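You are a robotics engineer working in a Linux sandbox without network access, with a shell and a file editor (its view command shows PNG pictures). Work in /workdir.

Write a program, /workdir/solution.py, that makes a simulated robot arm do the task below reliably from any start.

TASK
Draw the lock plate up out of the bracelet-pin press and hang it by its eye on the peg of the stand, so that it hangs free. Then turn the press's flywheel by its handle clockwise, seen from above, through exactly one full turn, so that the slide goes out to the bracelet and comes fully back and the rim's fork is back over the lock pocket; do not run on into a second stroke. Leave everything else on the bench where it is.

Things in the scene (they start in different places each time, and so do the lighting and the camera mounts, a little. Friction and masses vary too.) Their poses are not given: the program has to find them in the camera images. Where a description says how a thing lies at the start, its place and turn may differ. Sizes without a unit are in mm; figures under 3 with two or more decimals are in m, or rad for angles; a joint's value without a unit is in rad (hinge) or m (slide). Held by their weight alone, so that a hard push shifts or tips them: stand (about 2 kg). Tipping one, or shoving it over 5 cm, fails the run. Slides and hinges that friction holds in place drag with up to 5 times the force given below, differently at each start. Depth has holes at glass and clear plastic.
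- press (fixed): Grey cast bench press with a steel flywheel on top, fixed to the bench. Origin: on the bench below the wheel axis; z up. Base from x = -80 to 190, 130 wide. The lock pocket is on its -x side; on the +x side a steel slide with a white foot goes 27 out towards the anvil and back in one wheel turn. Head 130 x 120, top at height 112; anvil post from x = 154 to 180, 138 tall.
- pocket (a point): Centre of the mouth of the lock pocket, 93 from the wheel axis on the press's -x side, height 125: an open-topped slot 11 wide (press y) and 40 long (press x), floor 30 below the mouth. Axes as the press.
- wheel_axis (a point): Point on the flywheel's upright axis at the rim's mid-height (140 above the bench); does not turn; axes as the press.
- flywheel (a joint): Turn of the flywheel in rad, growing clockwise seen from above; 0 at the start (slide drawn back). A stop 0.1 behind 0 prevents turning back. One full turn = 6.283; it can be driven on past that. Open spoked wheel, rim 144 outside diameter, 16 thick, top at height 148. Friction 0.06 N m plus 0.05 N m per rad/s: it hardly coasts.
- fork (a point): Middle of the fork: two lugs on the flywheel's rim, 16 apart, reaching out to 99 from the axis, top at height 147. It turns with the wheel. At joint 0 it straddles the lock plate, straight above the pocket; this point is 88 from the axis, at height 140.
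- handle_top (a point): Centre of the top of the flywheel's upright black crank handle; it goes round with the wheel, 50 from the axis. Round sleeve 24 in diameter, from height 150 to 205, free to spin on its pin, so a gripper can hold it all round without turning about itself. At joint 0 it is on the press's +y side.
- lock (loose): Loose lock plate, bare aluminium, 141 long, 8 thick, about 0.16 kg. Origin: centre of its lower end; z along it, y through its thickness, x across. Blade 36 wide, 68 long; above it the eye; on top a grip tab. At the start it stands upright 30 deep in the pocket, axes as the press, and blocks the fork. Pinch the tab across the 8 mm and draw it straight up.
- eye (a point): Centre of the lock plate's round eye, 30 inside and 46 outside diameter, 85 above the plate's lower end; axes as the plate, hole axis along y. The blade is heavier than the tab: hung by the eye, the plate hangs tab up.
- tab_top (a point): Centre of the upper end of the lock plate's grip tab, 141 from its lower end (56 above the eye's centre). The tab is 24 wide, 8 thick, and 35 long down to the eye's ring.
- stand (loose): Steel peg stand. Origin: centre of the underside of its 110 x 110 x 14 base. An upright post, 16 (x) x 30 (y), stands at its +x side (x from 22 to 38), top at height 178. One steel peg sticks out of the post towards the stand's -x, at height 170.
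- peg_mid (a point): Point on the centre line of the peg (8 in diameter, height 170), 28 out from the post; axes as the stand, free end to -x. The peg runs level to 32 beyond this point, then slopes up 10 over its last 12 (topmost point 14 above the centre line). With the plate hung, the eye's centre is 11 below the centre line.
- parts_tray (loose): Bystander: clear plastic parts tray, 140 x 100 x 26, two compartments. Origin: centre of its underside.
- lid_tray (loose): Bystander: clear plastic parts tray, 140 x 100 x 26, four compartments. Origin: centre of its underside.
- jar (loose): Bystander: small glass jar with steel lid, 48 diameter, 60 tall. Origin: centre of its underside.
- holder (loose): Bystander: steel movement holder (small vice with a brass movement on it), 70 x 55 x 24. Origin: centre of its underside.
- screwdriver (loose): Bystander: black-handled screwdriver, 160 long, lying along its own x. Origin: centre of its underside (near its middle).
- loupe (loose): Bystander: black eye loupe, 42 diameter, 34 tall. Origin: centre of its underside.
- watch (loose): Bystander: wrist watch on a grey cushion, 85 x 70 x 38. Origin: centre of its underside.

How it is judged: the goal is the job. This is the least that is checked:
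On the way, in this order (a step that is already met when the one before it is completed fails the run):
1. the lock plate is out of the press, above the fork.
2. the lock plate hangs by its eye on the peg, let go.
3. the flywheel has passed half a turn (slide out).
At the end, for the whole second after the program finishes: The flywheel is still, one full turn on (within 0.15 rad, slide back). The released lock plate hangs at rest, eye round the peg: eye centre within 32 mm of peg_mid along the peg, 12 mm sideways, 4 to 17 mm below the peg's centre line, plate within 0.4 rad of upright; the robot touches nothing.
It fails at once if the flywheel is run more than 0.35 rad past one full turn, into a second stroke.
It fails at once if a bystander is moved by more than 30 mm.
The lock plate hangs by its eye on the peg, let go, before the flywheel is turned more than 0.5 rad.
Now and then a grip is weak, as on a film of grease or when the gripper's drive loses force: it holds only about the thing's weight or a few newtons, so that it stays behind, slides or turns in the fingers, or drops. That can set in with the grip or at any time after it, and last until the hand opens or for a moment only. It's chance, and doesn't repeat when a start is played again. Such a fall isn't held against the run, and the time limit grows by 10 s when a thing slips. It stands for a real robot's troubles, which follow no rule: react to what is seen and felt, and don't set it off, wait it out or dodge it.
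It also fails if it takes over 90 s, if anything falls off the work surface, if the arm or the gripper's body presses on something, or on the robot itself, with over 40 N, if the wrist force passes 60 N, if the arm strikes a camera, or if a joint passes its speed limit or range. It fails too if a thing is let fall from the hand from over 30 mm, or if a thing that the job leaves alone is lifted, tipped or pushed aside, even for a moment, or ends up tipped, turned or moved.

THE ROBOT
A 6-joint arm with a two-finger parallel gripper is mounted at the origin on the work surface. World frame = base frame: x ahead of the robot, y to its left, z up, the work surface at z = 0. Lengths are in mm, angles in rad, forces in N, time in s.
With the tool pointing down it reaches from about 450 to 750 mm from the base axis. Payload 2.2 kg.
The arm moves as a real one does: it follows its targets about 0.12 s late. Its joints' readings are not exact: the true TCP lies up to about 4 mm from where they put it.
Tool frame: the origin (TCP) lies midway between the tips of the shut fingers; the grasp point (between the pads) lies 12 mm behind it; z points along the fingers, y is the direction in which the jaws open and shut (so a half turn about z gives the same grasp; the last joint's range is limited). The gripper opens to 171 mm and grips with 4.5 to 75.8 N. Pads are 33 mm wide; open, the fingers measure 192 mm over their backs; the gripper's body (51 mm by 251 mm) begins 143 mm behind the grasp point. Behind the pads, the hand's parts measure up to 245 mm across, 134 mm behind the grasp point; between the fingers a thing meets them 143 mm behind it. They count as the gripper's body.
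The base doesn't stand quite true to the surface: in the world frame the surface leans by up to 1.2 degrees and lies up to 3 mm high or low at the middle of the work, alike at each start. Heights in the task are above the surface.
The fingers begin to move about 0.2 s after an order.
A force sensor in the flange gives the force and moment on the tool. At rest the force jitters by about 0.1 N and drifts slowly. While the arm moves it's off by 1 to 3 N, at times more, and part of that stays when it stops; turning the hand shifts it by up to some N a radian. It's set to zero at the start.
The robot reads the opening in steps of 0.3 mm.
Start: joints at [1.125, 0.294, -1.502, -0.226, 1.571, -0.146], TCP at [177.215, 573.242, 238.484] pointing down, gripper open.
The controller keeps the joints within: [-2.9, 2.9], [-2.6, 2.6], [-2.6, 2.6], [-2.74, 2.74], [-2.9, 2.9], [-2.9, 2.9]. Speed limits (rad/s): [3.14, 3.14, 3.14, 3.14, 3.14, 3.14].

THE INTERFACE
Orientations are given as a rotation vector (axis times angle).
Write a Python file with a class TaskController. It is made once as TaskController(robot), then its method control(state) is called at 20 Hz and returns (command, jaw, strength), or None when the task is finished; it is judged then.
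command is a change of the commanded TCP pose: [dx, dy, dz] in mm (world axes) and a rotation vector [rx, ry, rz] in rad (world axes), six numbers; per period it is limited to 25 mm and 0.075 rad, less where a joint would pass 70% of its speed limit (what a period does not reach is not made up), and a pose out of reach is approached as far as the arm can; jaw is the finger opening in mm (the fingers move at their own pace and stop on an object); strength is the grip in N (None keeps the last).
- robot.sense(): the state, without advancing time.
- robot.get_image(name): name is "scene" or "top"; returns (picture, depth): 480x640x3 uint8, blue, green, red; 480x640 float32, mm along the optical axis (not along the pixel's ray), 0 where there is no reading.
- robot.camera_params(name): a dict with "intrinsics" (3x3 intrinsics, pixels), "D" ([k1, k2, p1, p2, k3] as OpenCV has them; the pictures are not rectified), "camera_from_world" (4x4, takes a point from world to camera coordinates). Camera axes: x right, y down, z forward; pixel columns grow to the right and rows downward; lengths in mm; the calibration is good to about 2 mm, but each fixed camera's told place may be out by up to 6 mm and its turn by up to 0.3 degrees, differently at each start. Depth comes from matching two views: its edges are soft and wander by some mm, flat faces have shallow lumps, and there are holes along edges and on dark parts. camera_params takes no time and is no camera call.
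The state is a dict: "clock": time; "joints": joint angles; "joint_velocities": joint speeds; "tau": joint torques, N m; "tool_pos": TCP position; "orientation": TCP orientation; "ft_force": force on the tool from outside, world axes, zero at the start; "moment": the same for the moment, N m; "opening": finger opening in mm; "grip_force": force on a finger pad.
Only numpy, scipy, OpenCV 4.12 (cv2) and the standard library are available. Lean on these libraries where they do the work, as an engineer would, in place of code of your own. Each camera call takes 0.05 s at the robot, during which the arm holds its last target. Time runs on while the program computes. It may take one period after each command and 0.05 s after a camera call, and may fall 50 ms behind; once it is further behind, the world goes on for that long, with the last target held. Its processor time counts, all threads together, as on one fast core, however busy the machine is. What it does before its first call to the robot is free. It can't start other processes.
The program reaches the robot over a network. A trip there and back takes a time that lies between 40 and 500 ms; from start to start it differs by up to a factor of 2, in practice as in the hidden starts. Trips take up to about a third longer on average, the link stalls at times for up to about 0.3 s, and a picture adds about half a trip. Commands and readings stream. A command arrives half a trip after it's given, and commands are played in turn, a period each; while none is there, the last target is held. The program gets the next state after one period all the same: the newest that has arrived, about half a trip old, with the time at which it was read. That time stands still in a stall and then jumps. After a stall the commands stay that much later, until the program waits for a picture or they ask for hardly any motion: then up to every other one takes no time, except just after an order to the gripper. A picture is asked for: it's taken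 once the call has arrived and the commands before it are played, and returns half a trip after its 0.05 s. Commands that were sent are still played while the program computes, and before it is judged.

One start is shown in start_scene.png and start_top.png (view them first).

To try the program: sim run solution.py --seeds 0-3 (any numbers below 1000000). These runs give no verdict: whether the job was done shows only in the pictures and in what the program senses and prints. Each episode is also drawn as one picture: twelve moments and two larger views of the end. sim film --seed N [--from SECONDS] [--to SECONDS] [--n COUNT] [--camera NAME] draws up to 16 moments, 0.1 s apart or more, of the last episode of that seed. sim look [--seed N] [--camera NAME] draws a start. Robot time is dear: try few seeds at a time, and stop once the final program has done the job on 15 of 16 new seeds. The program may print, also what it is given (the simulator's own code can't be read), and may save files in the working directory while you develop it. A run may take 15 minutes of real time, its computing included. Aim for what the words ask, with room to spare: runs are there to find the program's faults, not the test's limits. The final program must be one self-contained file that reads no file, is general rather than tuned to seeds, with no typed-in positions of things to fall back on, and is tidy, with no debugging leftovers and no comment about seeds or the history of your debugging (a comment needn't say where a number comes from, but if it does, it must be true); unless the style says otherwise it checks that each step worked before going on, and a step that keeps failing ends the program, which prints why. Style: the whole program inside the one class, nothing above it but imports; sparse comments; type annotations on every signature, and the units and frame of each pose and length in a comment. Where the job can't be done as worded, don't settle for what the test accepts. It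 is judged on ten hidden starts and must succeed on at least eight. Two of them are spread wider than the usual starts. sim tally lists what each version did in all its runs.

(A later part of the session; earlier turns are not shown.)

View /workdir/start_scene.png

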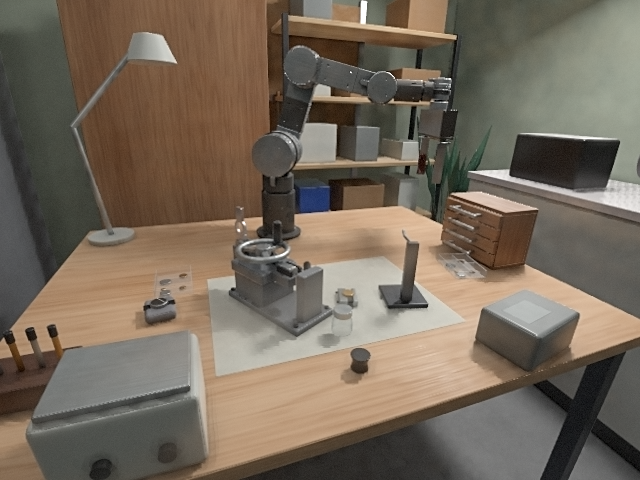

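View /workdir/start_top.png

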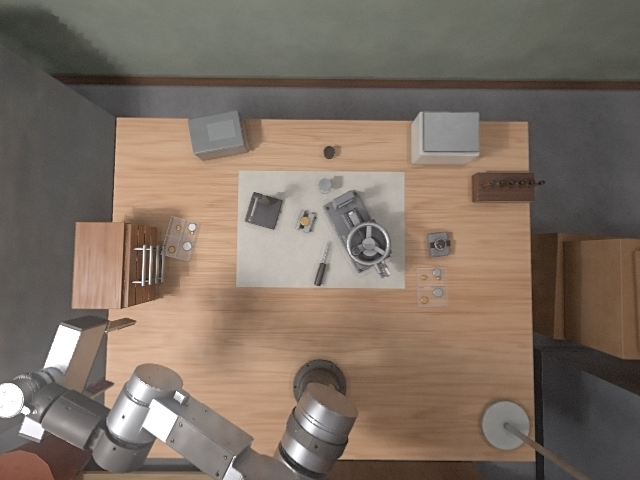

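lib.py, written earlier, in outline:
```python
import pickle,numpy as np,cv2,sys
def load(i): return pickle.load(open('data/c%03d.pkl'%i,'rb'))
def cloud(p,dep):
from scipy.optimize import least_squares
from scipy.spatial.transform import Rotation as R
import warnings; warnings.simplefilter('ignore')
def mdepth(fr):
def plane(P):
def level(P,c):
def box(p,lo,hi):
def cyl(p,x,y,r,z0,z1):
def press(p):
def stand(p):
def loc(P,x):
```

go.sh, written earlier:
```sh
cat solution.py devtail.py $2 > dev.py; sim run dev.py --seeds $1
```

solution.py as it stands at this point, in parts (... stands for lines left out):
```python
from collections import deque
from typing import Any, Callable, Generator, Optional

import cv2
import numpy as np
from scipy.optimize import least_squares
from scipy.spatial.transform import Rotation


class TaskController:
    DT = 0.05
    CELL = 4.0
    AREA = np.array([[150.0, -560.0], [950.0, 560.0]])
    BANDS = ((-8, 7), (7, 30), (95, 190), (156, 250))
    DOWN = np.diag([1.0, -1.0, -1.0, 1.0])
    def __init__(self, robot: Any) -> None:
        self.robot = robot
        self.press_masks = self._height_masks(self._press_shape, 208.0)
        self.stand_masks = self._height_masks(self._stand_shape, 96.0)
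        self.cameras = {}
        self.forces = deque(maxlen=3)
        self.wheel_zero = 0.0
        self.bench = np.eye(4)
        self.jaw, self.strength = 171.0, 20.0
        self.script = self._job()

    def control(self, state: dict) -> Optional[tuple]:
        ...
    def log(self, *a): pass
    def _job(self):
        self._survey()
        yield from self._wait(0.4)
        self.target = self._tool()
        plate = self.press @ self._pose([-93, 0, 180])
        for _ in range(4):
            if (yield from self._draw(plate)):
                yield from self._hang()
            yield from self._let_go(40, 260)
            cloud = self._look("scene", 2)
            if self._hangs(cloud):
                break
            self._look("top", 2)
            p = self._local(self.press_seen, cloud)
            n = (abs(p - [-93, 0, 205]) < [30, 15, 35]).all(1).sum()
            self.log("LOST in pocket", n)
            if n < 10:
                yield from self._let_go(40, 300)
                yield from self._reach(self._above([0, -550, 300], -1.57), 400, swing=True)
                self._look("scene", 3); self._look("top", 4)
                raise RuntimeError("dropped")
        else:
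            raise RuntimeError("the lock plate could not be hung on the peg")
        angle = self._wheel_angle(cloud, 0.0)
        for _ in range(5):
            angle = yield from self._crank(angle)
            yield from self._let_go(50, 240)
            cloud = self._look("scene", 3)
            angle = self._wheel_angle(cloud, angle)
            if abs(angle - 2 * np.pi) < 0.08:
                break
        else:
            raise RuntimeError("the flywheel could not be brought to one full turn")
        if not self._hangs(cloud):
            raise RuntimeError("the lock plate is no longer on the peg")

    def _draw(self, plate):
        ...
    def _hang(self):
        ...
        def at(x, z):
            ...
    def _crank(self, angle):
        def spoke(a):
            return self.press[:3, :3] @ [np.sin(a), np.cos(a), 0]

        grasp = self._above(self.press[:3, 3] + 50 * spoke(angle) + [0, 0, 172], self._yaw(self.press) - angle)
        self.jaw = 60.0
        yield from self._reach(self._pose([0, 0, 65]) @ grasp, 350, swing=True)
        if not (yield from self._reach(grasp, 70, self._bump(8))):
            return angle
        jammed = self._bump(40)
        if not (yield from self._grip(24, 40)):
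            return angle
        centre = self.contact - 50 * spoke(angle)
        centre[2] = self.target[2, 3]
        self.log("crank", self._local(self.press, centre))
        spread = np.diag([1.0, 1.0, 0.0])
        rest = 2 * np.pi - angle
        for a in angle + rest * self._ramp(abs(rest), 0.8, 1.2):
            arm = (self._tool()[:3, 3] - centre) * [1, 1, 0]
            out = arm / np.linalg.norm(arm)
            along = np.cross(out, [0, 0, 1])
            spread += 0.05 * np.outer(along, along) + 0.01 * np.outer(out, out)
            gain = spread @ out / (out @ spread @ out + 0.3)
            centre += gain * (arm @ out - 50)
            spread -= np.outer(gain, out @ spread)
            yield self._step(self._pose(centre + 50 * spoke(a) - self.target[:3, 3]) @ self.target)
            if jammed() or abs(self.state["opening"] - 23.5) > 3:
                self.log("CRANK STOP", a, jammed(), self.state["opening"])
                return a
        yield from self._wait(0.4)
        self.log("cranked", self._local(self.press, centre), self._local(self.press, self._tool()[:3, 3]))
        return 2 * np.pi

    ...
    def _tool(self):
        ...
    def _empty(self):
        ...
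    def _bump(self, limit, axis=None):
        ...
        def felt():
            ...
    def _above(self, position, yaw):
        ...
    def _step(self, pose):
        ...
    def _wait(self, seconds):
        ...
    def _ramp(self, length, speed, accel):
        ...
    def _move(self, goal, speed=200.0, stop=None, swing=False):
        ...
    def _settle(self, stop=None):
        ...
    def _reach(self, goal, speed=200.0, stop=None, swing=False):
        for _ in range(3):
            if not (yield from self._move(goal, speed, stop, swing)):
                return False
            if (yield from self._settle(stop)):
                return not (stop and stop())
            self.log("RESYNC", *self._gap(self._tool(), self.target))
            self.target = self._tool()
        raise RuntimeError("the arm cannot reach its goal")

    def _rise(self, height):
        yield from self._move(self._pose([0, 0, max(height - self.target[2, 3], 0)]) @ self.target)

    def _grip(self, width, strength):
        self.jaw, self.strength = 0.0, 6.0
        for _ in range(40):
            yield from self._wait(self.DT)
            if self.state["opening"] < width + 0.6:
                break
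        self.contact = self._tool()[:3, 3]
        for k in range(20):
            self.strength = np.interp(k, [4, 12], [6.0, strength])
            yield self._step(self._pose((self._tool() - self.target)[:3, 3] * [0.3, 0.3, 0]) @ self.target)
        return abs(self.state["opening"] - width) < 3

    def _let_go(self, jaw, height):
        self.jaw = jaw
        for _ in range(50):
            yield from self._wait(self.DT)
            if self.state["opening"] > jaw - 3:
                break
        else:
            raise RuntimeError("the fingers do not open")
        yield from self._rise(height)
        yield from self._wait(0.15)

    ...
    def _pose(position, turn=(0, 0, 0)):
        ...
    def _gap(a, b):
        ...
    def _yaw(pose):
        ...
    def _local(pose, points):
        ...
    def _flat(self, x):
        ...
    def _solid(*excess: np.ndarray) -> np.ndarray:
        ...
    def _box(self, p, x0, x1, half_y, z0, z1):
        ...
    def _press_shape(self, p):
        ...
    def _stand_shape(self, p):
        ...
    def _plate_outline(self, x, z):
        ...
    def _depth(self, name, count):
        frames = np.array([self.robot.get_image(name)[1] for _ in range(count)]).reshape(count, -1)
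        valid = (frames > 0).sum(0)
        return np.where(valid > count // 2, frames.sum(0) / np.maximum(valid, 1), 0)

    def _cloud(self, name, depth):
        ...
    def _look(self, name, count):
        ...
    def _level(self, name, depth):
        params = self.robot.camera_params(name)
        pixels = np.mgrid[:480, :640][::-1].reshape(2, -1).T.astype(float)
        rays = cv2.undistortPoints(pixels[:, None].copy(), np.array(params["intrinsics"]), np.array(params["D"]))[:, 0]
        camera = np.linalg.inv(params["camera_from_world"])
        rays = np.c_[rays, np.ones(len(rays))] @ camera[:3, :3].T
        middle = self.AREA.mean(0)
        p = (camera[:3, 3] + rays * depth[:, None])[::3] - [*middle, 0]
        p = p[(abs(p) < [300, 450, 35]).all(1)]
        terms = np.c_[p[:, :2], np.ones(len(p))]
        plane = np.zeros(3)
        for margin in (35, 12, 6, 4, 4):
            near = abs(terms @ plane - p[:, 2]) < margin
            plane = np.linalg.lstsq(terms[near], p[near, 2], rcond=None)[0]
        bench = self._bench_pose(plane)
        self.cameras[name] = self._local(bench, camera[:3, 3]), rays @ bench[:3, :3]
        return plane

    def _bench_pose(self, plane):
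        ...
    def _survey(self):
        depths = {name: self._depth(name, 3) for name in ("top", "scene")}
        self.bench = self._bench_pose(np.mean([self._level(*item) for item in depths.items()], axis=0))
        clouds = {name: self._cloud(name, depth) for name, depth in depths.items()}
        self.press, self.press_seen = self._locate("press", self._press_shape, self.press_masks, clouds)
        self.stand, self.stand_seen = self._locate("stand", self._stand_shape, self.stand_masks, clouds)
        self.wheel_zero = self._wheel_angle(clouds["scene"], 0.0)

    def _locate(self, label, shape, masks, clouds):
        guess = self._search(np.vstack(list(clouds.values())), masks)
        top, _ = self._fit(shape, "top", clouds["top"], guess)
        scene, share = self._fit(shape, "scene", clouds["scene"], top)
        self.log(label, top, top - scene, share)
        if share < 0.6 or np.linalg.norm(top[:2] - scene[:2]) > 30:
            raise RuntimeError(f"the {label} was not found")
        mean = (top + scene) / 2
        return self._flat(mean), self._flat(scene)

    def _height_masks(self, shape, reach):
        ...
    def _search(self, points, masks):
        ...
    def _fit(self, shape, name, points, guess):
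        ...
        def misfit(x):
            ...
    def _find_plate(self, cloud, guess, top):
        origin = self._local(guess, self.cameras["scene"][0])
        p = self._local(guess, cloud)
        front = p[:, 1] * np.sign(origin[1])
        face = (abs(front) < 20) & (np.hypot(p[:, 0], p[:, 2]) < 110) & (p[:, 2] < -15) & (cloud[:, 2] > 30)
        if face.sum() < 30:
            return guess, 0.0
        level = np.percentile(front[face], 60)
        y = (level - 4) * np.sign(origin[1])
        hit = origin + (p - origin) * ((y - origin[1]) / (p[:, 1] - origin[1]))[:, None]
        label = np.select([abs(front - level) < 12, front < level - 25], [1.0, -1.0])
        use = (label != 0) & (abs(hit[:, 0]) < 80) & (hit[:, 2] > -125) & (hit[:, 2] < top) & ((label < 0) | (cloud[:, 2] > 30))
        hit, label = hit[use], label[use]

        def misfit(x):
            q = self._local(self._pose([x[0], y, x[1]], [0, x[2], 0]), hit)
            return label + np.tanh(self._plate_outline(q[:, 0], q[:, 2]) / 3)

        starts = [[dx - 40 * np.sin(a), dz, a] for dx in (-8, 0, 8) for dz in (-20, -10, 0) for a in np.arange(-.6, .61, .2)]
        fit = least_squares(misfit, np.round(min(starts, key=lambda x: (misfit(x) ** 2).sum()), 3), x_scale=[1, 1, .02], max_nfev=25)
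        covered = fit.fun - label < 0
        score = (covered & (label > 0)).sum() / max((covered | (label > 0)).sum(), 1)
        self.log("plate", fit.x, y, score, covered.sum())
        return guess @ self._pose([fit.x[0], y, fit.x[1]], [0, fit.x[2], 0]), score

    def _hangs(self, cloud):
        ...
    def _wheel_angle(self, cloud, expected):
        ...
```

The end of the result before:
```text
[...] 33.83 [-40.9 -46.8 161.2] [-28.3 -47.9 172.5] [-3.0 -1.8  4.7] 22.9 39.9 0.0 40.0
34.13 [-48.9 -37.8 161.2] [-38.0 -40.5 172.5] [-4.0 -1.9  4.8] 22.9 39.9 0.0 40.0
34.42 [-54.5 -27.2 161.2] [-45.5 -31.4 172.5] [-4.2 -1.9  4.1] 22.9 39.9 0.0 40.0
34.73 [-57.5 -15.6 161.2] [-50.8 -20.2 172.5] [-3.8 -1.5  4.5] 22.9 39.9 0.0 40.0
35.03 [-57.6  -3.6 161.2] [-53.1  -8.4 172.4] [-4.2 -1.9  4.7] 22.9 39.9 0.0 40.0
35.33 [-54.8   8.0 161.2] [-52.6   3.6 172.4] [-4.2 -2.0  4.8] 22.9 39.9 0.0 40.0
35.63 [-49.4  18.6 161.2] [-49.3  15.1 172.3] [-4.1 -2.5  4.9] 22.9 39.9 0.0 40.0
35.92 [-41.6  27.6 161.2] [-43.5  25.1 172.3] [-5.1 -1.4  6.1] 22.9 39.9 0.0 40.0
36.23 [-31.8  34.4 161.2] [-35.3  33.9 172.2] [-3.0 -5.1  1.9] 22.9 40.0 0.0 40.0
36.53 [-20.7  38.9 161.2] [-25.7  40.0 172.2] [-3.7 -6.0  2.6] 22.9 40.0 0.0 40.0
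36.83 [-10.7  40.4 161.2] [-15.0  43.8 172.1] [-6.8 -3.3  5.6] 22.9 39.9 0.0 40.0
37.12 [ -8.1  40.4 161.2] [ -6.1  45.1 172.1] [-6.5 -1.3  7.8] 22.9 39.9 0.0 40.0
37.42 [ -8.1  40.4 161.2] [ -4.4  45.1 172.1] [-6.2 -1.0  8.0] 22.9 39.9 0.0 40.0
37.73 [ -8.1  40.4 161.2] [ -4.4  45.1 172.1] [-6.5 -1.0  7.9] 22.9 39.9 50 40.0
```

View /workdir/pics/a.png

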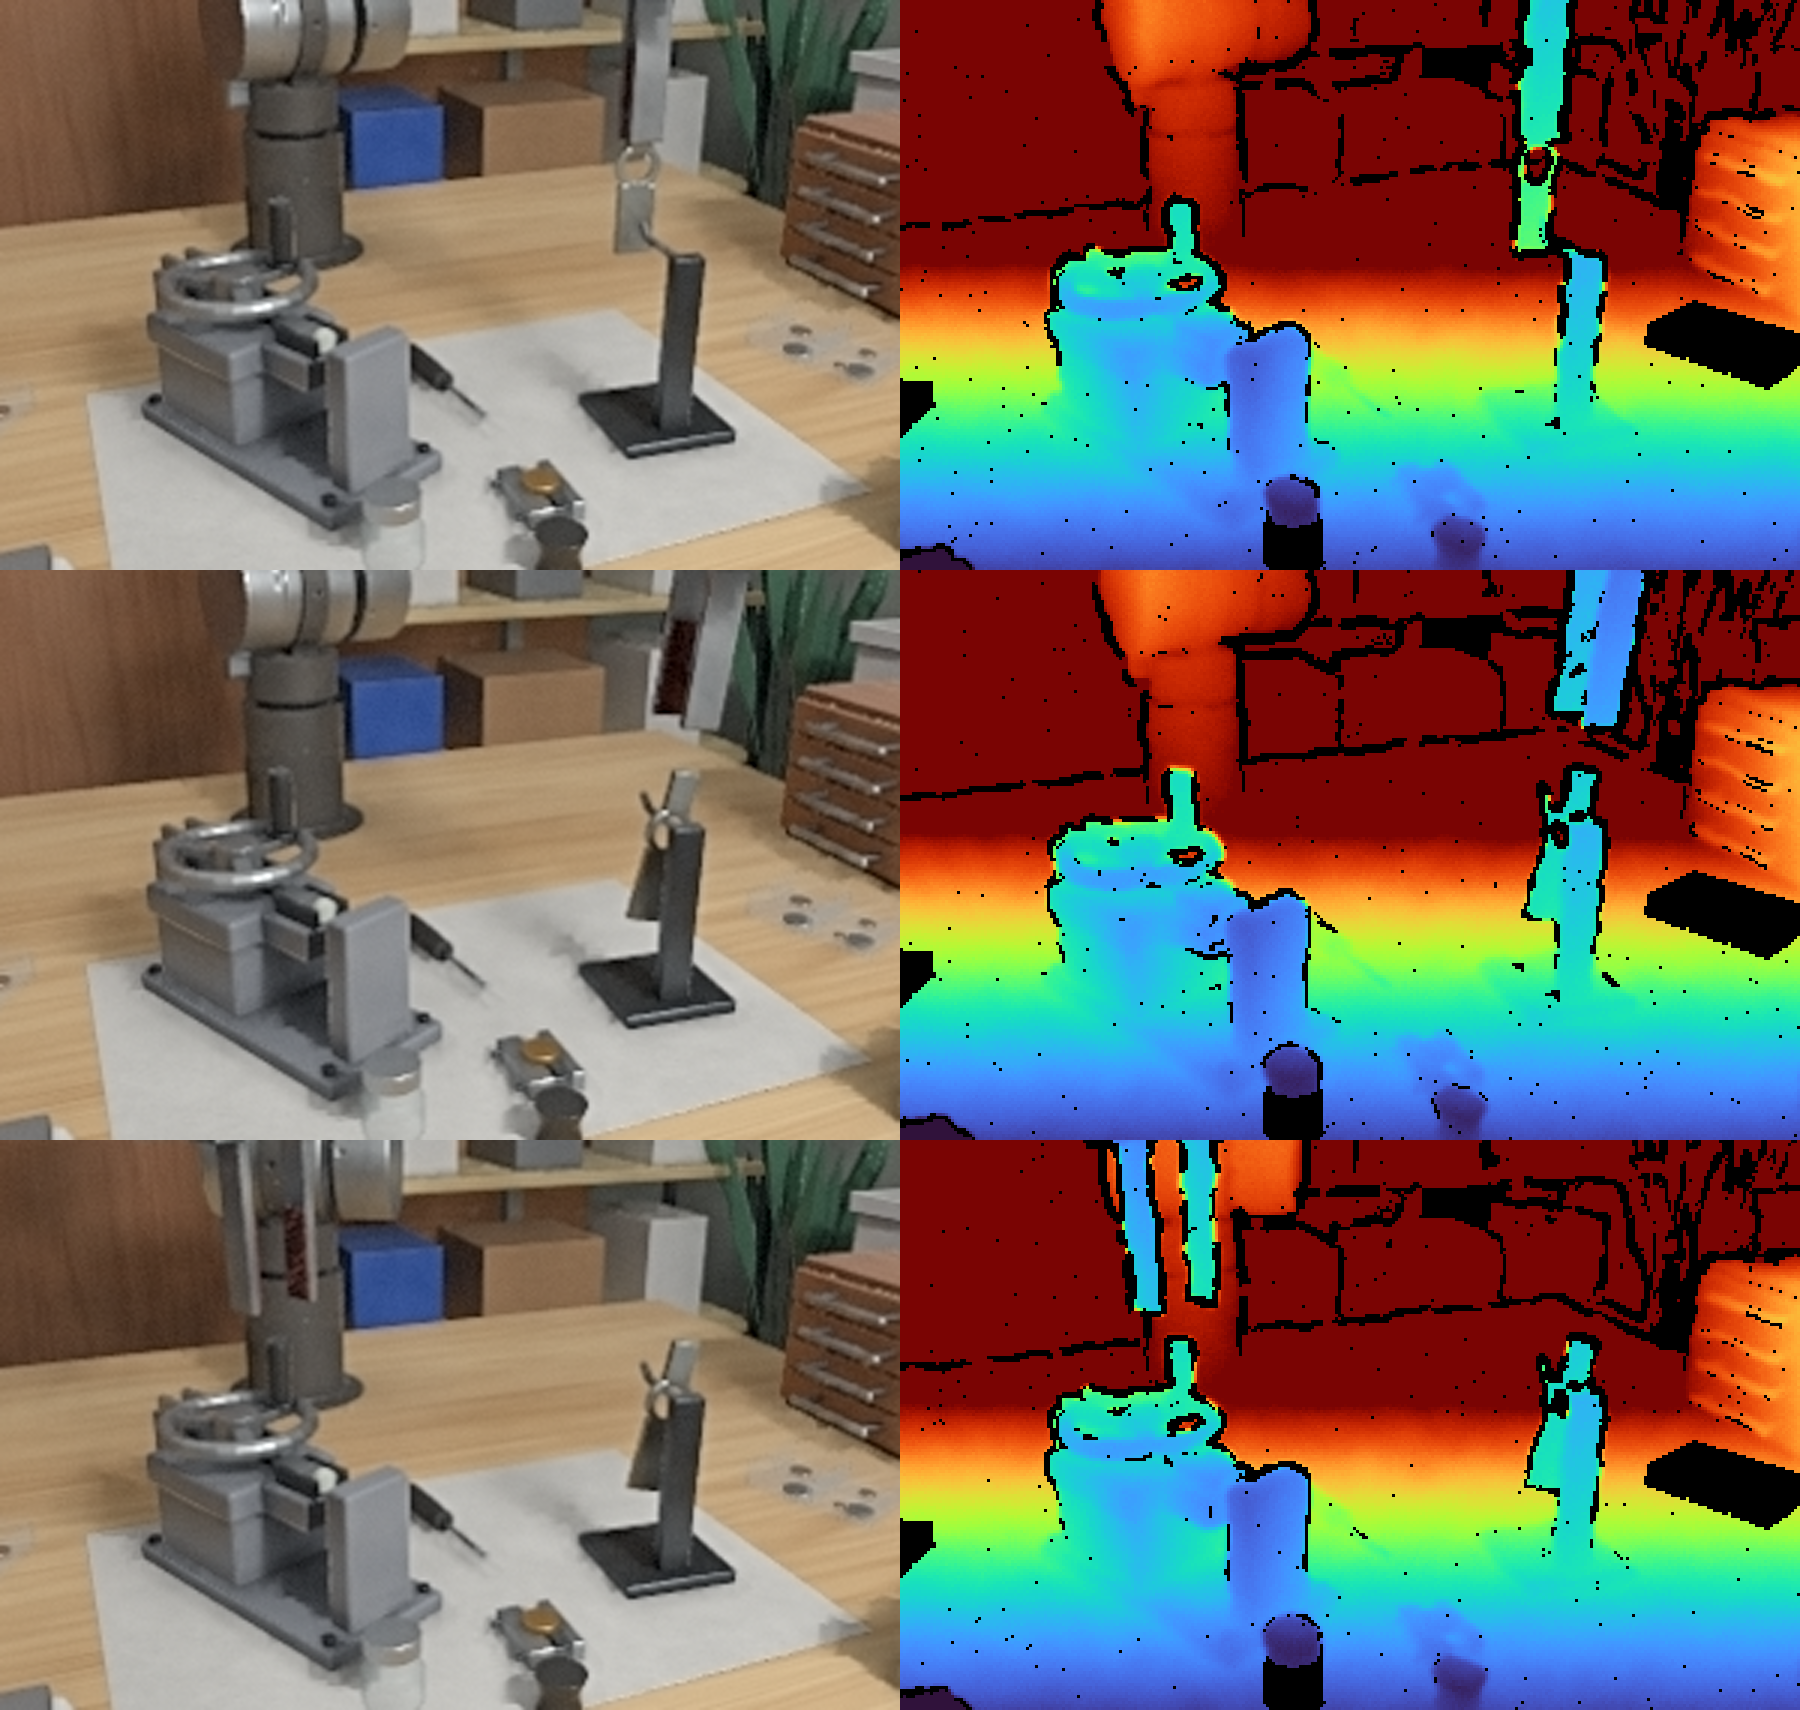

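```bash
cd /workdir; cat >> lib.py <<'E'
def proj(p,W):
    T=p['camera_from_world'];return cv2.projectPoints(W@T[:3,:3].T+T[:3,3],np.zeros(3),np.zeros(3),p['intrinsics'],p['D'])[0][:,0]
def log(i): return pickle.load(open('logs/%03d.pkl'%i,'rb'))
class Replay:
    def __init__(s,L):s.L=L;s.k=-1
    def get_image(s,n):s.k+=1;assert s.L['im'][s.k][0]==n;return s.L['im'][s.k][2]
    def camera_params(s,n):return s.L['par'][n]
def tf(T,P): return np.array(P,float)@T[:3,:3].T+T[:3,3]
_a=np.linspace(0,6.283,24,endpoint=False)
OUT=np.vstack([np.c_[15*np.cos(_a),0*_a,15*np.sin(_a)],np.c_[23*np.cos(_a),0*_a,23*np.sin(_a)],[[s*18,0,z] for s in(-1,1) for z in range(-85,-20,8)],[[s*12,0,z] for s in(-1,1) for z in range(24,57,8)]])
STD=[[x,y,z] for x in(22,38) for y in(-15,15) for z in(178,140)]+[[22,0,170],[-6,0,170],[-38,0,170],[-50,0,180]]
E
cat > ov.py <<'E'
from lib import *
import solution
t=solution.TaskController(None);t.log=lambda *a:print(*a) if a[0]=='plate' else 0
T=[]
for i in range(5):
    L=log(i);t.robot=Replay(L);t._survey();z=230 if i==0 else 225
    if i==0:t.robot.k+=1
    seen,sc=t._find_plate(t._look('scene',2),t.stand_seen@t._pose([-80,0,z],[0,0,np.pi/2]),20)
    im,dep=L['im'][t.robot.k][2];B=t._bench_pose(t._level('scene',mdepth([x[2] for x in L['im'][3:6]]).ravel()));p=L['par']['scene']
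    u=proj(p,tf(B@seen,[[0,0,-30]]))[0].astype(int)-[22,32];k=9
    h=cv2.applyColorMap(np.clip((dep-600)/2.5,0,255).astype(np.uint8),cv2.COLORMAP_TURBO);h[dep==0]=0;col=[]
    for a,m in((im,2),(h,0)):
        c=cv2.resize(a[u[1]:u[1]+64,u[0]:u[0]+46],None,fx=k,fy=k,interpolation=m)
        for q in proj(p,np.vstack([tf(B@seen,OUT),tf(B@t.stand_seen,STD)])):cv2.circle(c,tuple(((q-u+.5)*k).astype(int)),2,(255,0,255),-1)
        col.append(c)
    T.append(np.vstack(col))
cv2.imwrite('pics/a.png',np.hstack(T))
E
python3 ov.py
```

View /workdir/pics/a.png

```text
plate [-1.195 -2.922 -0.07 ] -1.7784090272232147 0.9653846153846154 259
plate [-5.92  -0.639 -0.067] 2.6375024928138595 0.9572368421052632 304
plate [ 0.437  4.666 -0.113] 2.7139956397336054 0.9239130434782609 182
plate [ 2.486 -5.157  0.022] -2.261121120204952 0.9475982532751092 229
plate [-2.05   2.732 -0.039] -1.72072830736413 0.9514563106796117 205
```

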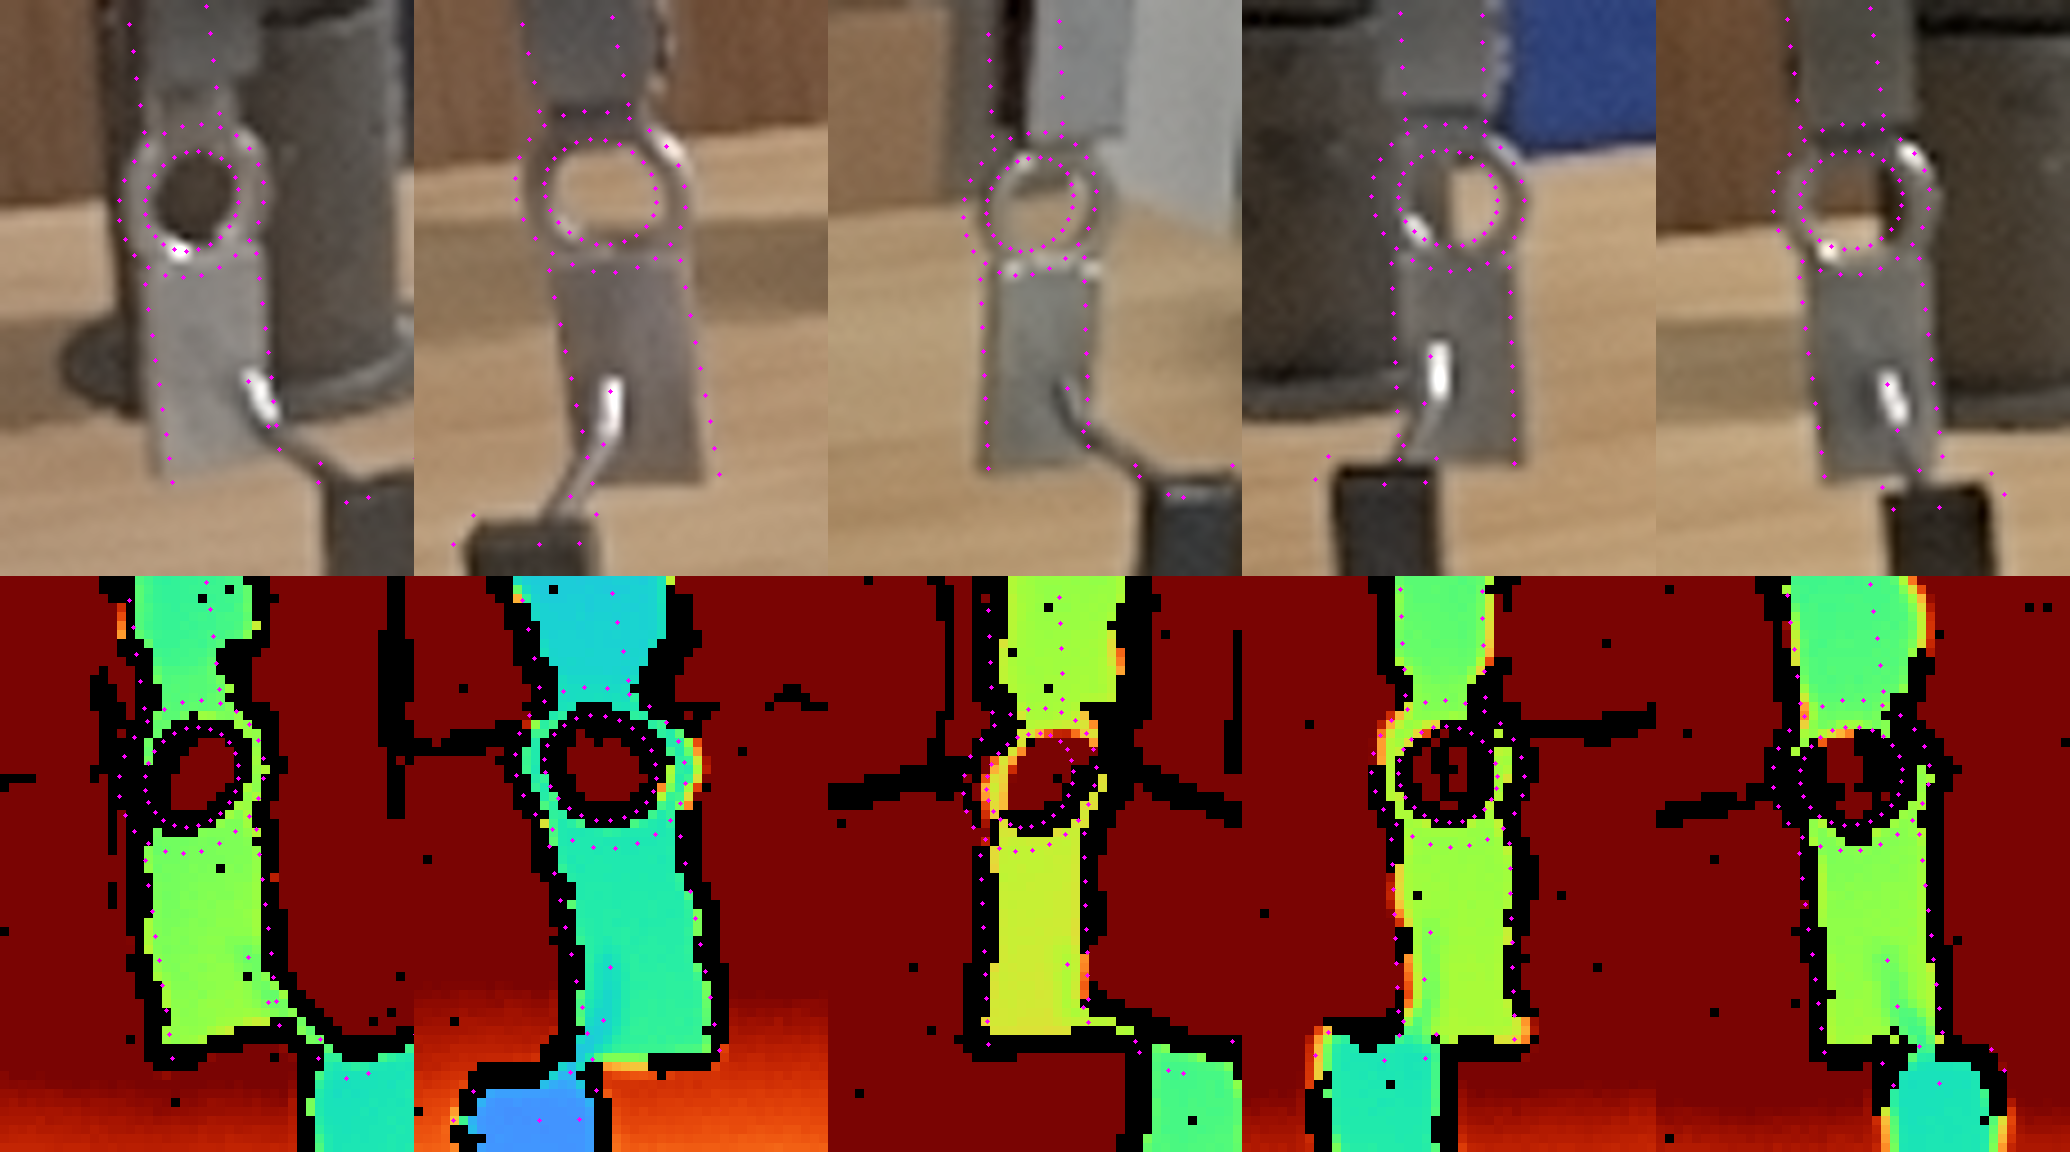

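```bash
cd /workdir; cat > ed.py <<'E'
s=open('solution.py').read()
def rep(a,b):
    global s
    assert s.count(a)==1,a
    s=s.replace(a,b)
rep('''        frames = np.array([self.robot.get_image(name)[1] for _ in range(count)]).reshape(count, -1)
''','''        pictures, frames = zip(*(self.robot.get_image(name) for _ in range(count)))
        self.picture = np.mean(pictures, axis=0, dtype=np.float32)
        frames = np.reshape(frames, (count, -1))
''')
rep('''        return plane
''','''        self.lenses[name] = params["camera_from_world"] @ bench, np.array(params["intrinsics"]), np.array(params["D"])
        return plane
''')
rep("        self.cameras = {}\n","        self.cameras, self.lenses = {}, {}\n")
rep('''        return guess @ self._pose([fit.x[0], y, fit.x[1]], [0, fit.x[2], 0]), score
''','''        return self._snap_plate("scene", guess @ self._pose([fit.x[0], y, fit.x[1]], [0, fit.x[2], 0])), score

    def _project(self, name, points):
        view, matrix, distortion = self.lenses[name]
        return cv2.projectPoints(points, cv2.Rodrigues(view[:3, :3])[0], view[:3, 3].copy(), matrix, distortion)[0][:, 0]

    def _snap_plate(self, name, pose):
        eye = np.sign(self._local(pose, self.cameras[name][0]))
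        edge = [(s * 18, -3 * s * eye[0] * eye[1], z, 0, 0, 1) for s in (-1, 1) for z in range(-81, -20, 3)]
        edge += [(x, 3 * eye[2] * eye[1], -85, 1, 0, 0) for x in range(-14, 15, 2)]
        for radius, angles in ((15, np.arange(0, 360, 15)), (23, np.r_[-30:41:10, 140:211:10])):
            edge += [(radius * np.cos(a), 0, radius * np.sin(a), -np.sin(a), 0, np.cos(a)) for a in np.radians(angles)]
        points, tangents = np.hsplit(np.array(edge), 2)

        def moved(x):
            return pose @ self._pose([x[0], 0, x[1]], [0, (x[0] - x[2]) / 85, 0])

        def pixels(x, p):
            return self._project(name, self._local(np.linalg.inv(moved(x)), p))

        normals = (pixels(np.zeros(3), points + tangents) - pixels(np.zeros(3), points))[:, ::-1] * [1, -1]
        normals *= 0.7 / np.linalg.norm(normals, axis=1, keepdims=True)
        picture = cv2.GaussianBlur(self.picture, (0, 0), 0.6)

        def cost(x):
            at = pixels(x, points)
            left, right = cv2.remap(picture, np.float32([at + normals, at - normals]), None, cv2.INTER_CUBIC)
            return 0.002 * x @ x - np.log1p(np.linalg.norm(left - right, axis=1) / 10).mean()

        start = min(itertools.product((-4.0, -2.0, 0.0, 2.0, 4.0), repeat=3), key=lambda x: cost(np.array(x)))
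        fit = minimize(cost, start, method="Nelder-Mead", options={"initial_simplex": start + np.eye(4, 3), "xatol": 0.1, "fatol": 0.01})
        self.log("snap", fit.x, fit.fun)
        return moved(fit.x)
''')
rep("import least_squares","import least_squares, minimize")
rep("from collections","import itertools\nfrom collections")
rep('''        mean = (top + scene) / 2
        return self._flat(mean), self._flat(scene)
''','''        turn = self._pose([pivot, 0, 0], [0, 0, (top[2] - scene[2]) / 2]) @ self._pose([-pivot, 0, 0])
        return self._flat((top + scene) / 2), self._flat(scene) @ turn
''')
rep("def _locate(self, label, shape, masks, clouds)","def _locate(self, label, shape, masks, clouds, pivot)")
rep("self.press_masks, clouds)","self.press_masks, clouds, 60)")
rep("self.stand_masks, clouds)","self.stand_masks, clouds, 30)")
rep('''        yield from self._wait(0.4)
        self.target = self._tool()
''','''        self.target = self._tool()
        yield from self._rise(280)
        yield from self._wait(0.7)
        self.target = self._tool()
''')
a=s.index("    def _grip(");b=s.index("    def _let_go(")
s=s[:a]+'''    def _grip(self, width, strength):
        zero = np.mean(self.forces, axis=0)
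        across = self.target[:3, 1]
        self.jaw, self.strength = 0.0, 7.0
        for _ in range(70):
            push = (self.state["ft_force"] - zero) @ across
            yield self._step(self._pose(across * np.clip(0.03 * push, -0.4, 0.4)) @ self.target)
            if self.state["opening"] < width + 0.6:
                break
        self.contact = self._tool()[:3, 3]
        for k in range(20):
            self.strength = np.interp(k, [4, 12], [7.0, strength])
            yield self._step(self._pose((self._tool() - self.target)[:3, 3] * [0.3, 0.3, 0]) @ self.target)
        return abs(self.state["opening"] - width) < 3

'''+s[b:]
rep("        jammed = self._bump(40)\n","        jammed, zero, give = self._bump(40), np.mean(self.forces, axis=0), np.zeros(3)\n")
rep("self._grip(24, 40)","self._grip(24, 25)")
rep('''            yield self._step(self._pose(centre + 50 * spoke(a) - self''','''            push = self.state["ft_force"] - zero
            give = 0.95 * give + 0.012 * (push - along * (push @ along))
            yield self._step(self._pose(centre + give + 50 * spoke(a) - self''')
open('solution.py','w').write(s)
E
python3 ed.py; sed -i "s/a\[0\]=='plate'/a[0] in('plate','snap')/; s/^    im,dep=/    print((np.linalg.inv(t.stand_seen)@seen)[:3,2:].T.ravel());im,dep=/" ov.py; python3 ov.py
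```

View /workdir/pics/a.png

```text
plate [-1.393 -2.92  -0.07 ] -1.781066977540342 0.9653846153846154 259
snap [ 1.205  1.294 -1.497] -1.8150209025229194
[ -0.     -0.039   0.999 -78.219  -0.283 228.455]
plate [-5.245 -0.573 -0.068] 2.662185505006258 0.9572368421052632 304
snap [ 0.362 -1.43  -3.63 ] -1.6289062175935598
[ -0.     -0.021   1.    -82.662  -4.786 223.026]
plate [-1.827  4.663 -0.113] 2.8280060055645304 0.9239130434782609 182
snap [ 4.874 -3.361 -2.21 ] -1.4466408620137885
[ -0.     -0.03    1.    -82.828   3.396 226.875]
plate [ 2.689 -5.153  0.022] -2.2742723015506057 0.9475982532751092 229
snap [2.509 0.046 2.083] -1.57719151139249
[  0.      0.027   1.    -77.726   5.199 219.838]
plate [-0.678 -2.35   0.009] -1.6850767767707149 0.9468599033816425 206
snap [-0.102  3.124 -0.338] -1.75809553836125
[  0.      0.012   1.    -78.315  -0.753 225.775]
```

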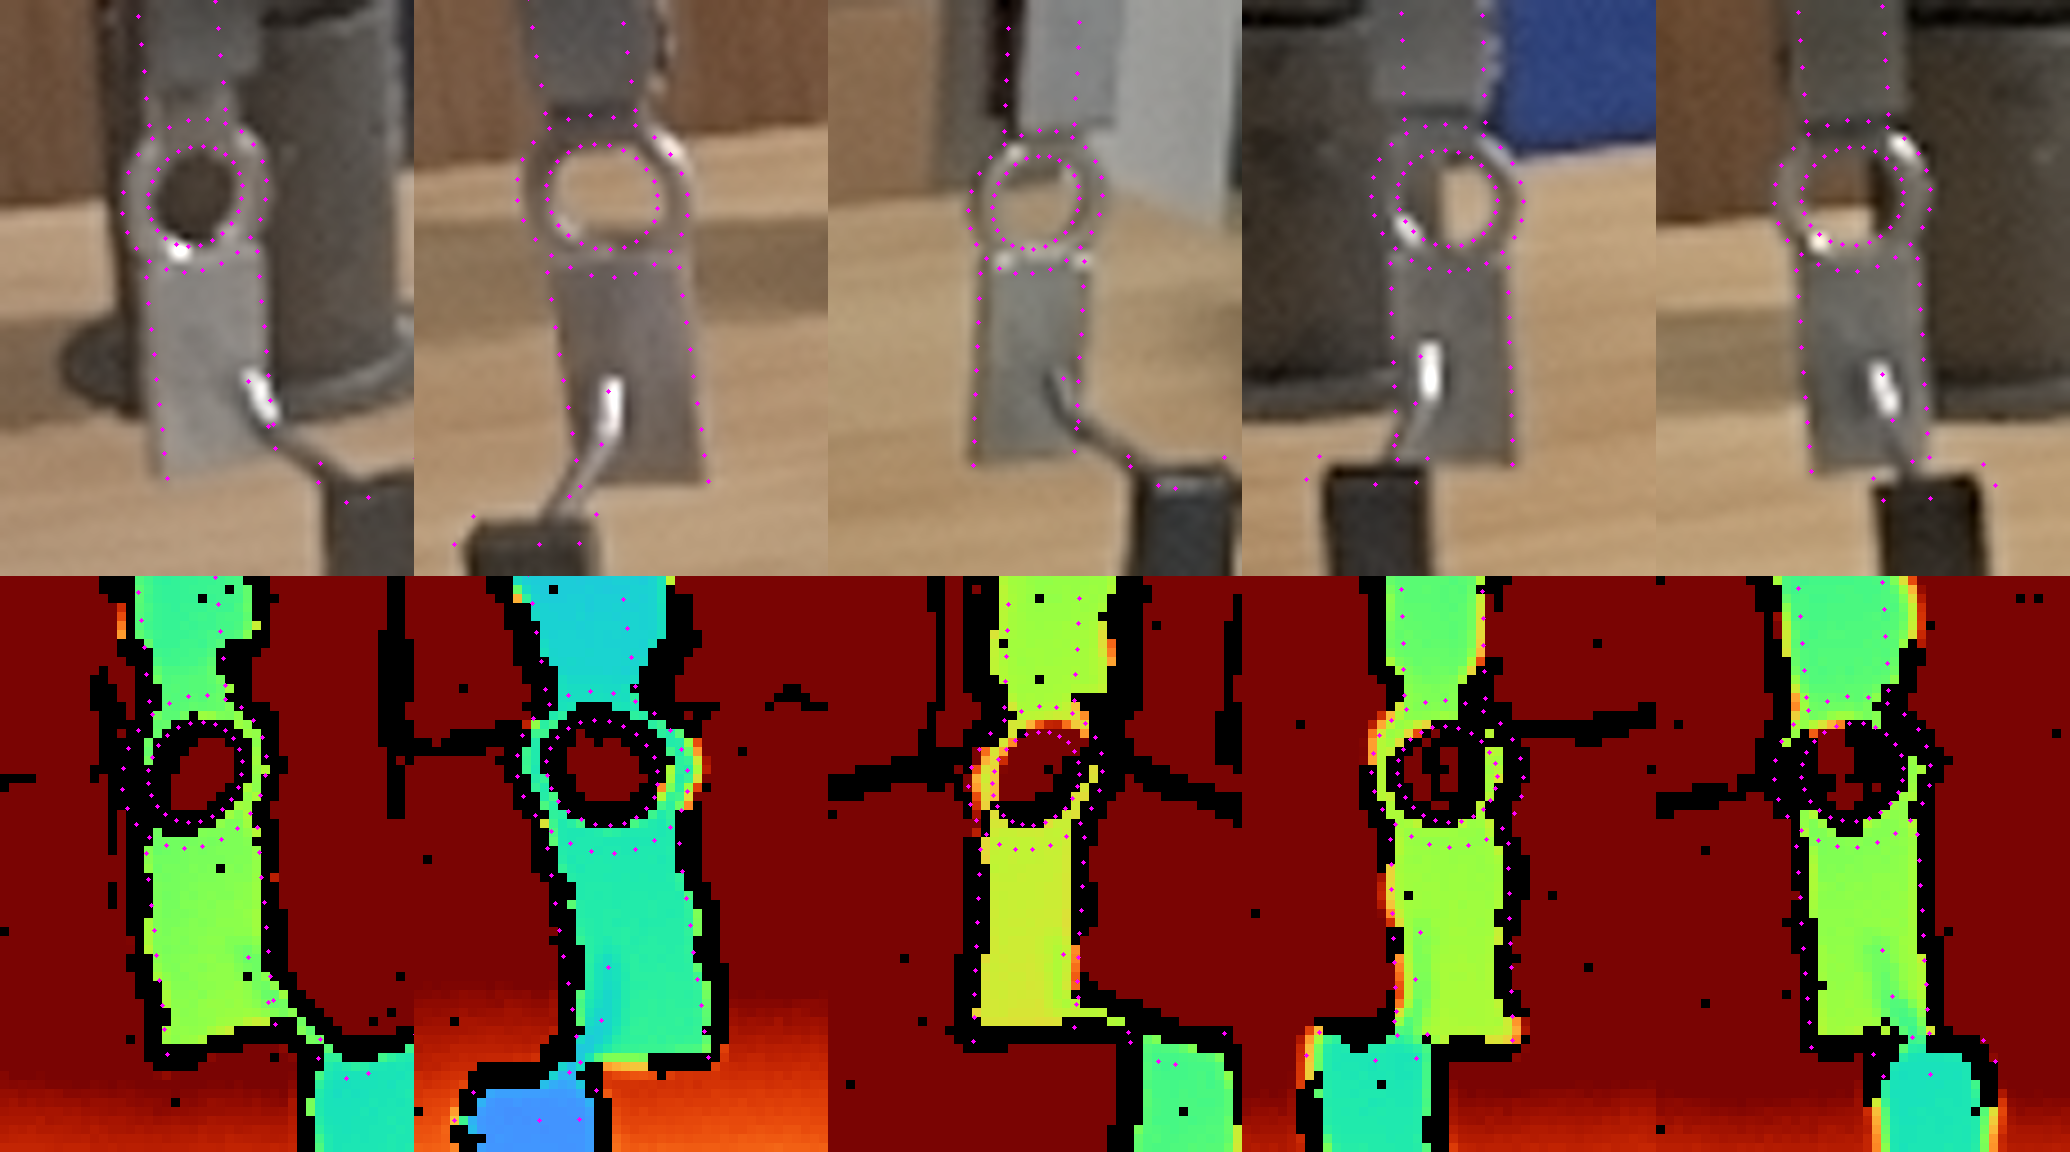

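```bash
cd /workdir; cat > edl.py <<'E'
s=open('solution.py').read()
def rep(a,b):
    global s
    assert s.count(a)==1,a
    s=s.replace(a,b);open('solution.py','w').write(s)
E
python3 - <<'E'
from edl import rep
rep('''        turn = self._pose([pivot, 0, 0], [0, 0, (top[2] - scene[2]) / 2]) @ self._pose([-pivot, 0, 0])
''','')
rep("(scene) @ turn","(scene)");rep(", pivot)",")");rep("clouds, 60)","clouds)");rep("clouds, 30)","clouds)");rep("0.002 * x @ x","0.0007 * x @ x")
E
sh go.sh 5-12
```

```text
seed 5: ran (39.02 s, 1.29 s of it while the program computed)
  peaks (forces smoothed over 0.04 s; joint_speed as a share of its limit): {'wrist_N': 9.25, 'joint_speed': 0.26}
  printed:
    0.00 press [ 548.6  -248.68   -0.23] [-3.93  4.04 -0.01] 0.906
    0.00 stand [578.2  163.11  -0.43] [-1.92  6.69  0.03] 0.918
    0.00 wheel -0.027 98.351 143
    10.05 hold [ 0.21  0.46 27.57] 7.751
    14.66 plate [-1.66  2.96  0.01] -0.645 0.988 171
    14.66 snap [-0.21 -5.41  2.12] -1.949
    15.91 thread
    19.57 touch False [ -5.77   0.3  156.56]
    21.16 hangs 56 [ -4.14  -2.34 200.47] [  1.93   5.98 210.04]
    21.16 wheel 0.0 94.698 135
    26.69 crank [  0.14  -0.42 172.  ]
    35.64 cranked [  0.32  -0.4  172.  ] [  0.31  49.63 172.58]
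    37.00 wheel 6.288 95.147 135
    37.00 hangs 58 [ -5.74  -2.19 200.28] [  1.09   9.06 209.24]
    Done
    LOG 8
seed 6: ran (38.59 s, 1.27 s of it while the program computed)
  peaks (forces smoothed over 0.04 s; joint_speed as a share of its limit): {'wrist_N': 8.62, 'joint_speed': 0.23}
  printed:
    0.00 press [512.03 195.99  -0.12] [-4.57  0.19 -0.01] 0.875
    0.00 stand [ 625.96 -129.99   -0.18] [-2.99 -3.27 -0.02] 0.937
    0.00 wheel -0.042 47.726 76
    8.97 hold [ 0.28  0.77 27.44] 7.751
    13.63 plate [-1.1  -0.5  -0.03] 2.946 0.945 237
    13.63 snap [ 1.73  1.6  -0.57] -1.88
    15.18 thread
    18.68 touch False [ -5.5    0.03 159.25]
    20.43 hangs 62 [ -5.36  -2.24 201.5 ] [ -1.17   5.59 210.73]
    20.43 wheel 0.0 49.16 73
    26.22 crank [  0.22   0.39 172.  ]
    35.17 cranked [ -0.13   0.41 172.  ] [ -0.29  50.42 172.47]
    36.66 wheel 6.278 47.94 80
    36.66 hangs 68 [ -5.92  -2.7  201.33] [ -1.33   6.74 210.63]
    Done
    LOG 6
seed 7: ran (37.2 s, 1.27 s of it while the program computed)
  peaks (forces smoothed over 0.04 s; joint_speed as a share of its limit): {'wrist_N': 10.95, 'joint_speed': 0.5}
  printed:
    0.00 press [ 536.92 -104.49   -0.27] [ 1.91 -3.79  0.  ] 0.889
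    0.00 stand [556.81 156.     0.32] [ 3.02 -1.98 -0.04] 0.907
    0.00 wheel -0.037 66.097 101
    9.37 hold [ 0.07 -0.   27.36] 7.751
    13.50 plate [-7.04  0.12 -0.05] 0.174 0.994 161
    13.50 snap [ 1.99 -1.63 -3.79] -1.576
    14.82 thread
    18.22 touch False [ -5.66   0.24 158.95]
    19.82 hangs 42 [ -4.18  -1.22 200.54] [ -0.99  19.01 210.52]
    19.82 wheel 0.01 67.386 99
    25.06 crank [  0.28  -1.37 172.  ]
    33.96 cranked [  0.76  -1.37 172.  ] [  0.25  48.64 172.44]
    35.31 wheel 6.268 67.499 101
    35.31 hangs 48 [ -5.25  -1.61 201.85] [ -1.34  17.45 211.33]
    Done
    LOG 5
seed 8: ran (38.72 s, 1.22 s of it while the program computed)
  peaks (forces smoothed over 0.04 s; joint_speed as a share of its limit): {'wrist_N': 8.62, 'joint_speed': 0.25}
  printed:
    0.00 press [500.46 213.28   0.29] [-4.66 -1.63  0.  ] 0.884
    0.00 stand [ 606.23 -226.94   -0.14] [-4.79 -3.17 -0.01] 0.947
    0.00 wheel -0.057 32.762 67
    8.73 hold [ 0.23  0.57 27.54] 7.751
    13.79 plate [-7.1   3.53 -0.05] 3.824 0.952 269
    13.79 snap [ 3.42 -2.41 -1.29] -1.487
    15.12 thread
    18.66 touch False [ -5.39  -0.17 158.92]
    20.32 hangs 92 [ -5.52  -0.88 201.74] [ -0.45   8.96 212.14]
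    20.32 wheel 0.0 35.436 58
    26.61 crank [  0.38   0.24 172.  ]
    35.55 cranked [  0.07   0.31 172.  ] [  0.23  50.34 172.66]
    36.91 wheel 6.278 33.974 61
    36.91 hangs 92 [ -5.7   -0.73 201.59] [ -0.54   9.11 211.31]
    Done
    LOG 7
seed 9: ran (38.63 s, 1.29 s of it while the program computed)
  peaks (forces smoothed over 0.04 s; joint_speed as a share of its limit): {'wrist_N': 8.0, 'joint_speed': 0.56}
  printed:
    0.00 press [ 614.81 -242.86    0.27] [10.65 -1.13 -0.01] 0.876
    0.00 stand [439.38 140.68   0.44] [12.95  3.29  0.  ] 0.949
    0.00 wheel -0.032 103.978 136
    9.78 hold [ 0.4   0.07 27.63] 7.751
    14.28 plate [-9.2   2.15  0.01] 3.543 0.97 131
    14.28 snap [ 0.81 -2.87  1.53] -1.854
    15.55 thread
    19.10 touch False [ -5.25   0.25 157.52]
    20.70 hangs 31 [ -4.12   0.54 198.63] [  0.94  21.45 208.39]
    20.70 wheel 0.0 91.191 124
    26.35 crank [ -0.36  -1.14 172.  ]
    35.31 cranked [ -0.28  -1.12 172.  ] [ -0.    48.86 172.52]
    36.75 wheel 6.288 104.397 142
    36.75 hangs 32 [ -4.28  -1.66 200.38] [  0.41  14.98 210.35]
    Done
    LOG 9
seed 10: ran (38.13 s, 1.31 s of it while the program computed)
  peaks (forces smoothed over 0.04 s; joint_speed as a share of its limit): {'wrist_N': 12.74, 'joint_speed': 0.22}
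  printed:
    0.00 press [502.82 198.04  -0.35] [-2.84 -1.42 -0.  ] 0.893
    0.00 stand [ 605.62 -260.48    0.34] [-1.71 -5.18 -0.  ] 0.903
    0.00 wheel -0.037 50.375 77
    9.02 hold [ 0.77 -0.28 27.48] 7.751
    14.12 plate [ 0.91 -0.43  0.04] 3.577 0.961 388
    14.12 snap [-3.03 -2.18  3.01] -1.447
    15.36 thread
    18.76 touch False [ -5.75   0.11 158.72]
    20.36 hangs 109 [ -5.3   -1.14 201.11] [  0.15  21.08 212.54]
    20.36 wheel 0.01 45.228 70
    26.07 crank [  2.56  -3.39 172.  ]
    34.96 cranked [  2.77  -3.58 172.  ] [  1.46  46.4  172.37]
    36.32 wheel 6.258 43.931 68
    36.32 hangs 115 [ -5.89  -0.85 200.81] [ -0.05  19.07 211.65]
    Done
    LOG 10
seed 11: ran (39.15 s, 1.27 s of it while the program computed)
  peaks (forces smoothed over 0.04 s; joint_speed as a share of its limit): {'wrist_N': 10.32, 'joint_speed': 0.53}
  printed:
    0.00 press [609.96 221.75  -0.47] [-1.15  3.8  -0.01] 0.9
    0.00 stand [ 591.8  -194.4    -0.37] [-1.37  3.38  0.01] 0.932
    0.00 wheel -0.052 67.778 104
    9.43 hold [ 0.09  0.94 27.56] 7.751
    14.12 plate [8.83 0.6  0.07] 3.799 0.966 324
    14.12 snap [-5.12 -0.79  1.09] -1.869
    15.62 thread
    19.18 touch False [ -5.46   0.08 159.05]
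    20.93 hangs 107 [ -3.81   1.73 202.3 ] [  0.36  12.24 212.4 ]
    20.93 wheel 0.0 60.851 92
    26.82 crank [ -0.5    1.56 172.  ]
    35.77 cranked [ -0.68   2.1  172.  ] [ -1.17  52.1  172.66]
    37.17 wheel 6.273 64.851 98
    37.17 hangs 110 [ -5.66   0.87 202.83] [ -0.93  11.16 213.93]
    Done
    LOG 11
seed 12: ran (38.47 s, 1.25 s of it while the program computed)
  peaks (forces smoothed over 0.04 s; joint_speed as a share of its limit): {'wrist_N': 10.35, 'joint_speed': 0.24}
  printed:
    0.00 press [ 649.48 -146.1    -0.33] [ 1.12  2.93 -0.01] 0.897
    0.00 stand [583.03 330.87  -0.38] [ 4.33  2.24 -0.02] 0.955
    0.00 wheel -0.042 99.154 136
    9.50 hold [ 0.29 -1.25 27.46] 7.751
    14.24 plate [ 7.15 -1.72 -0.01] 0.144 0.976 164
    14.24 snap [0.3  2.18 1.43] -1.685
    15.50 thread
    19.00 touch False [ -5.54   0.88 158.28]
    20.55 hangs 61 [ -5.28  -1.64 200.26] [  0.46  16.87 209.82]
    20.55 wheel 0.015 98.085 134
    26.19 crank [  0.39  -3.51 172.  ]
    35.09 cranked [  0.82  -3.53 172.  ] [  0.08  46.51 172.24]
    36.63 wheel 6.283 94.567 137
    36.63 hangs 71 [ -7.26   0.04 200.91] [ -0.93  19.2  210.97]
    Done
    LOG 12
seed 5 drawn, picture: /workdir/pics/film_25_5.png
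seed 6 drawn, picture: /workdir/pics/film_25_6.png
seed 7 drawn, picture: /workdir/pics/film_25_7.png
seed 8 drawn, picture: /workdir/pics/film_25_8.png
seed 9 drawn, picture: /workdir/pics/film_25_9.png
seed 10 drawn, picture: /workdir/pics/film_25_10.png
seed 11 drawn, picture: /workdir/pics/film_25_11.png
seed 12 drawn, picture: /workdir/pics/film_25_12.png
8 run
```

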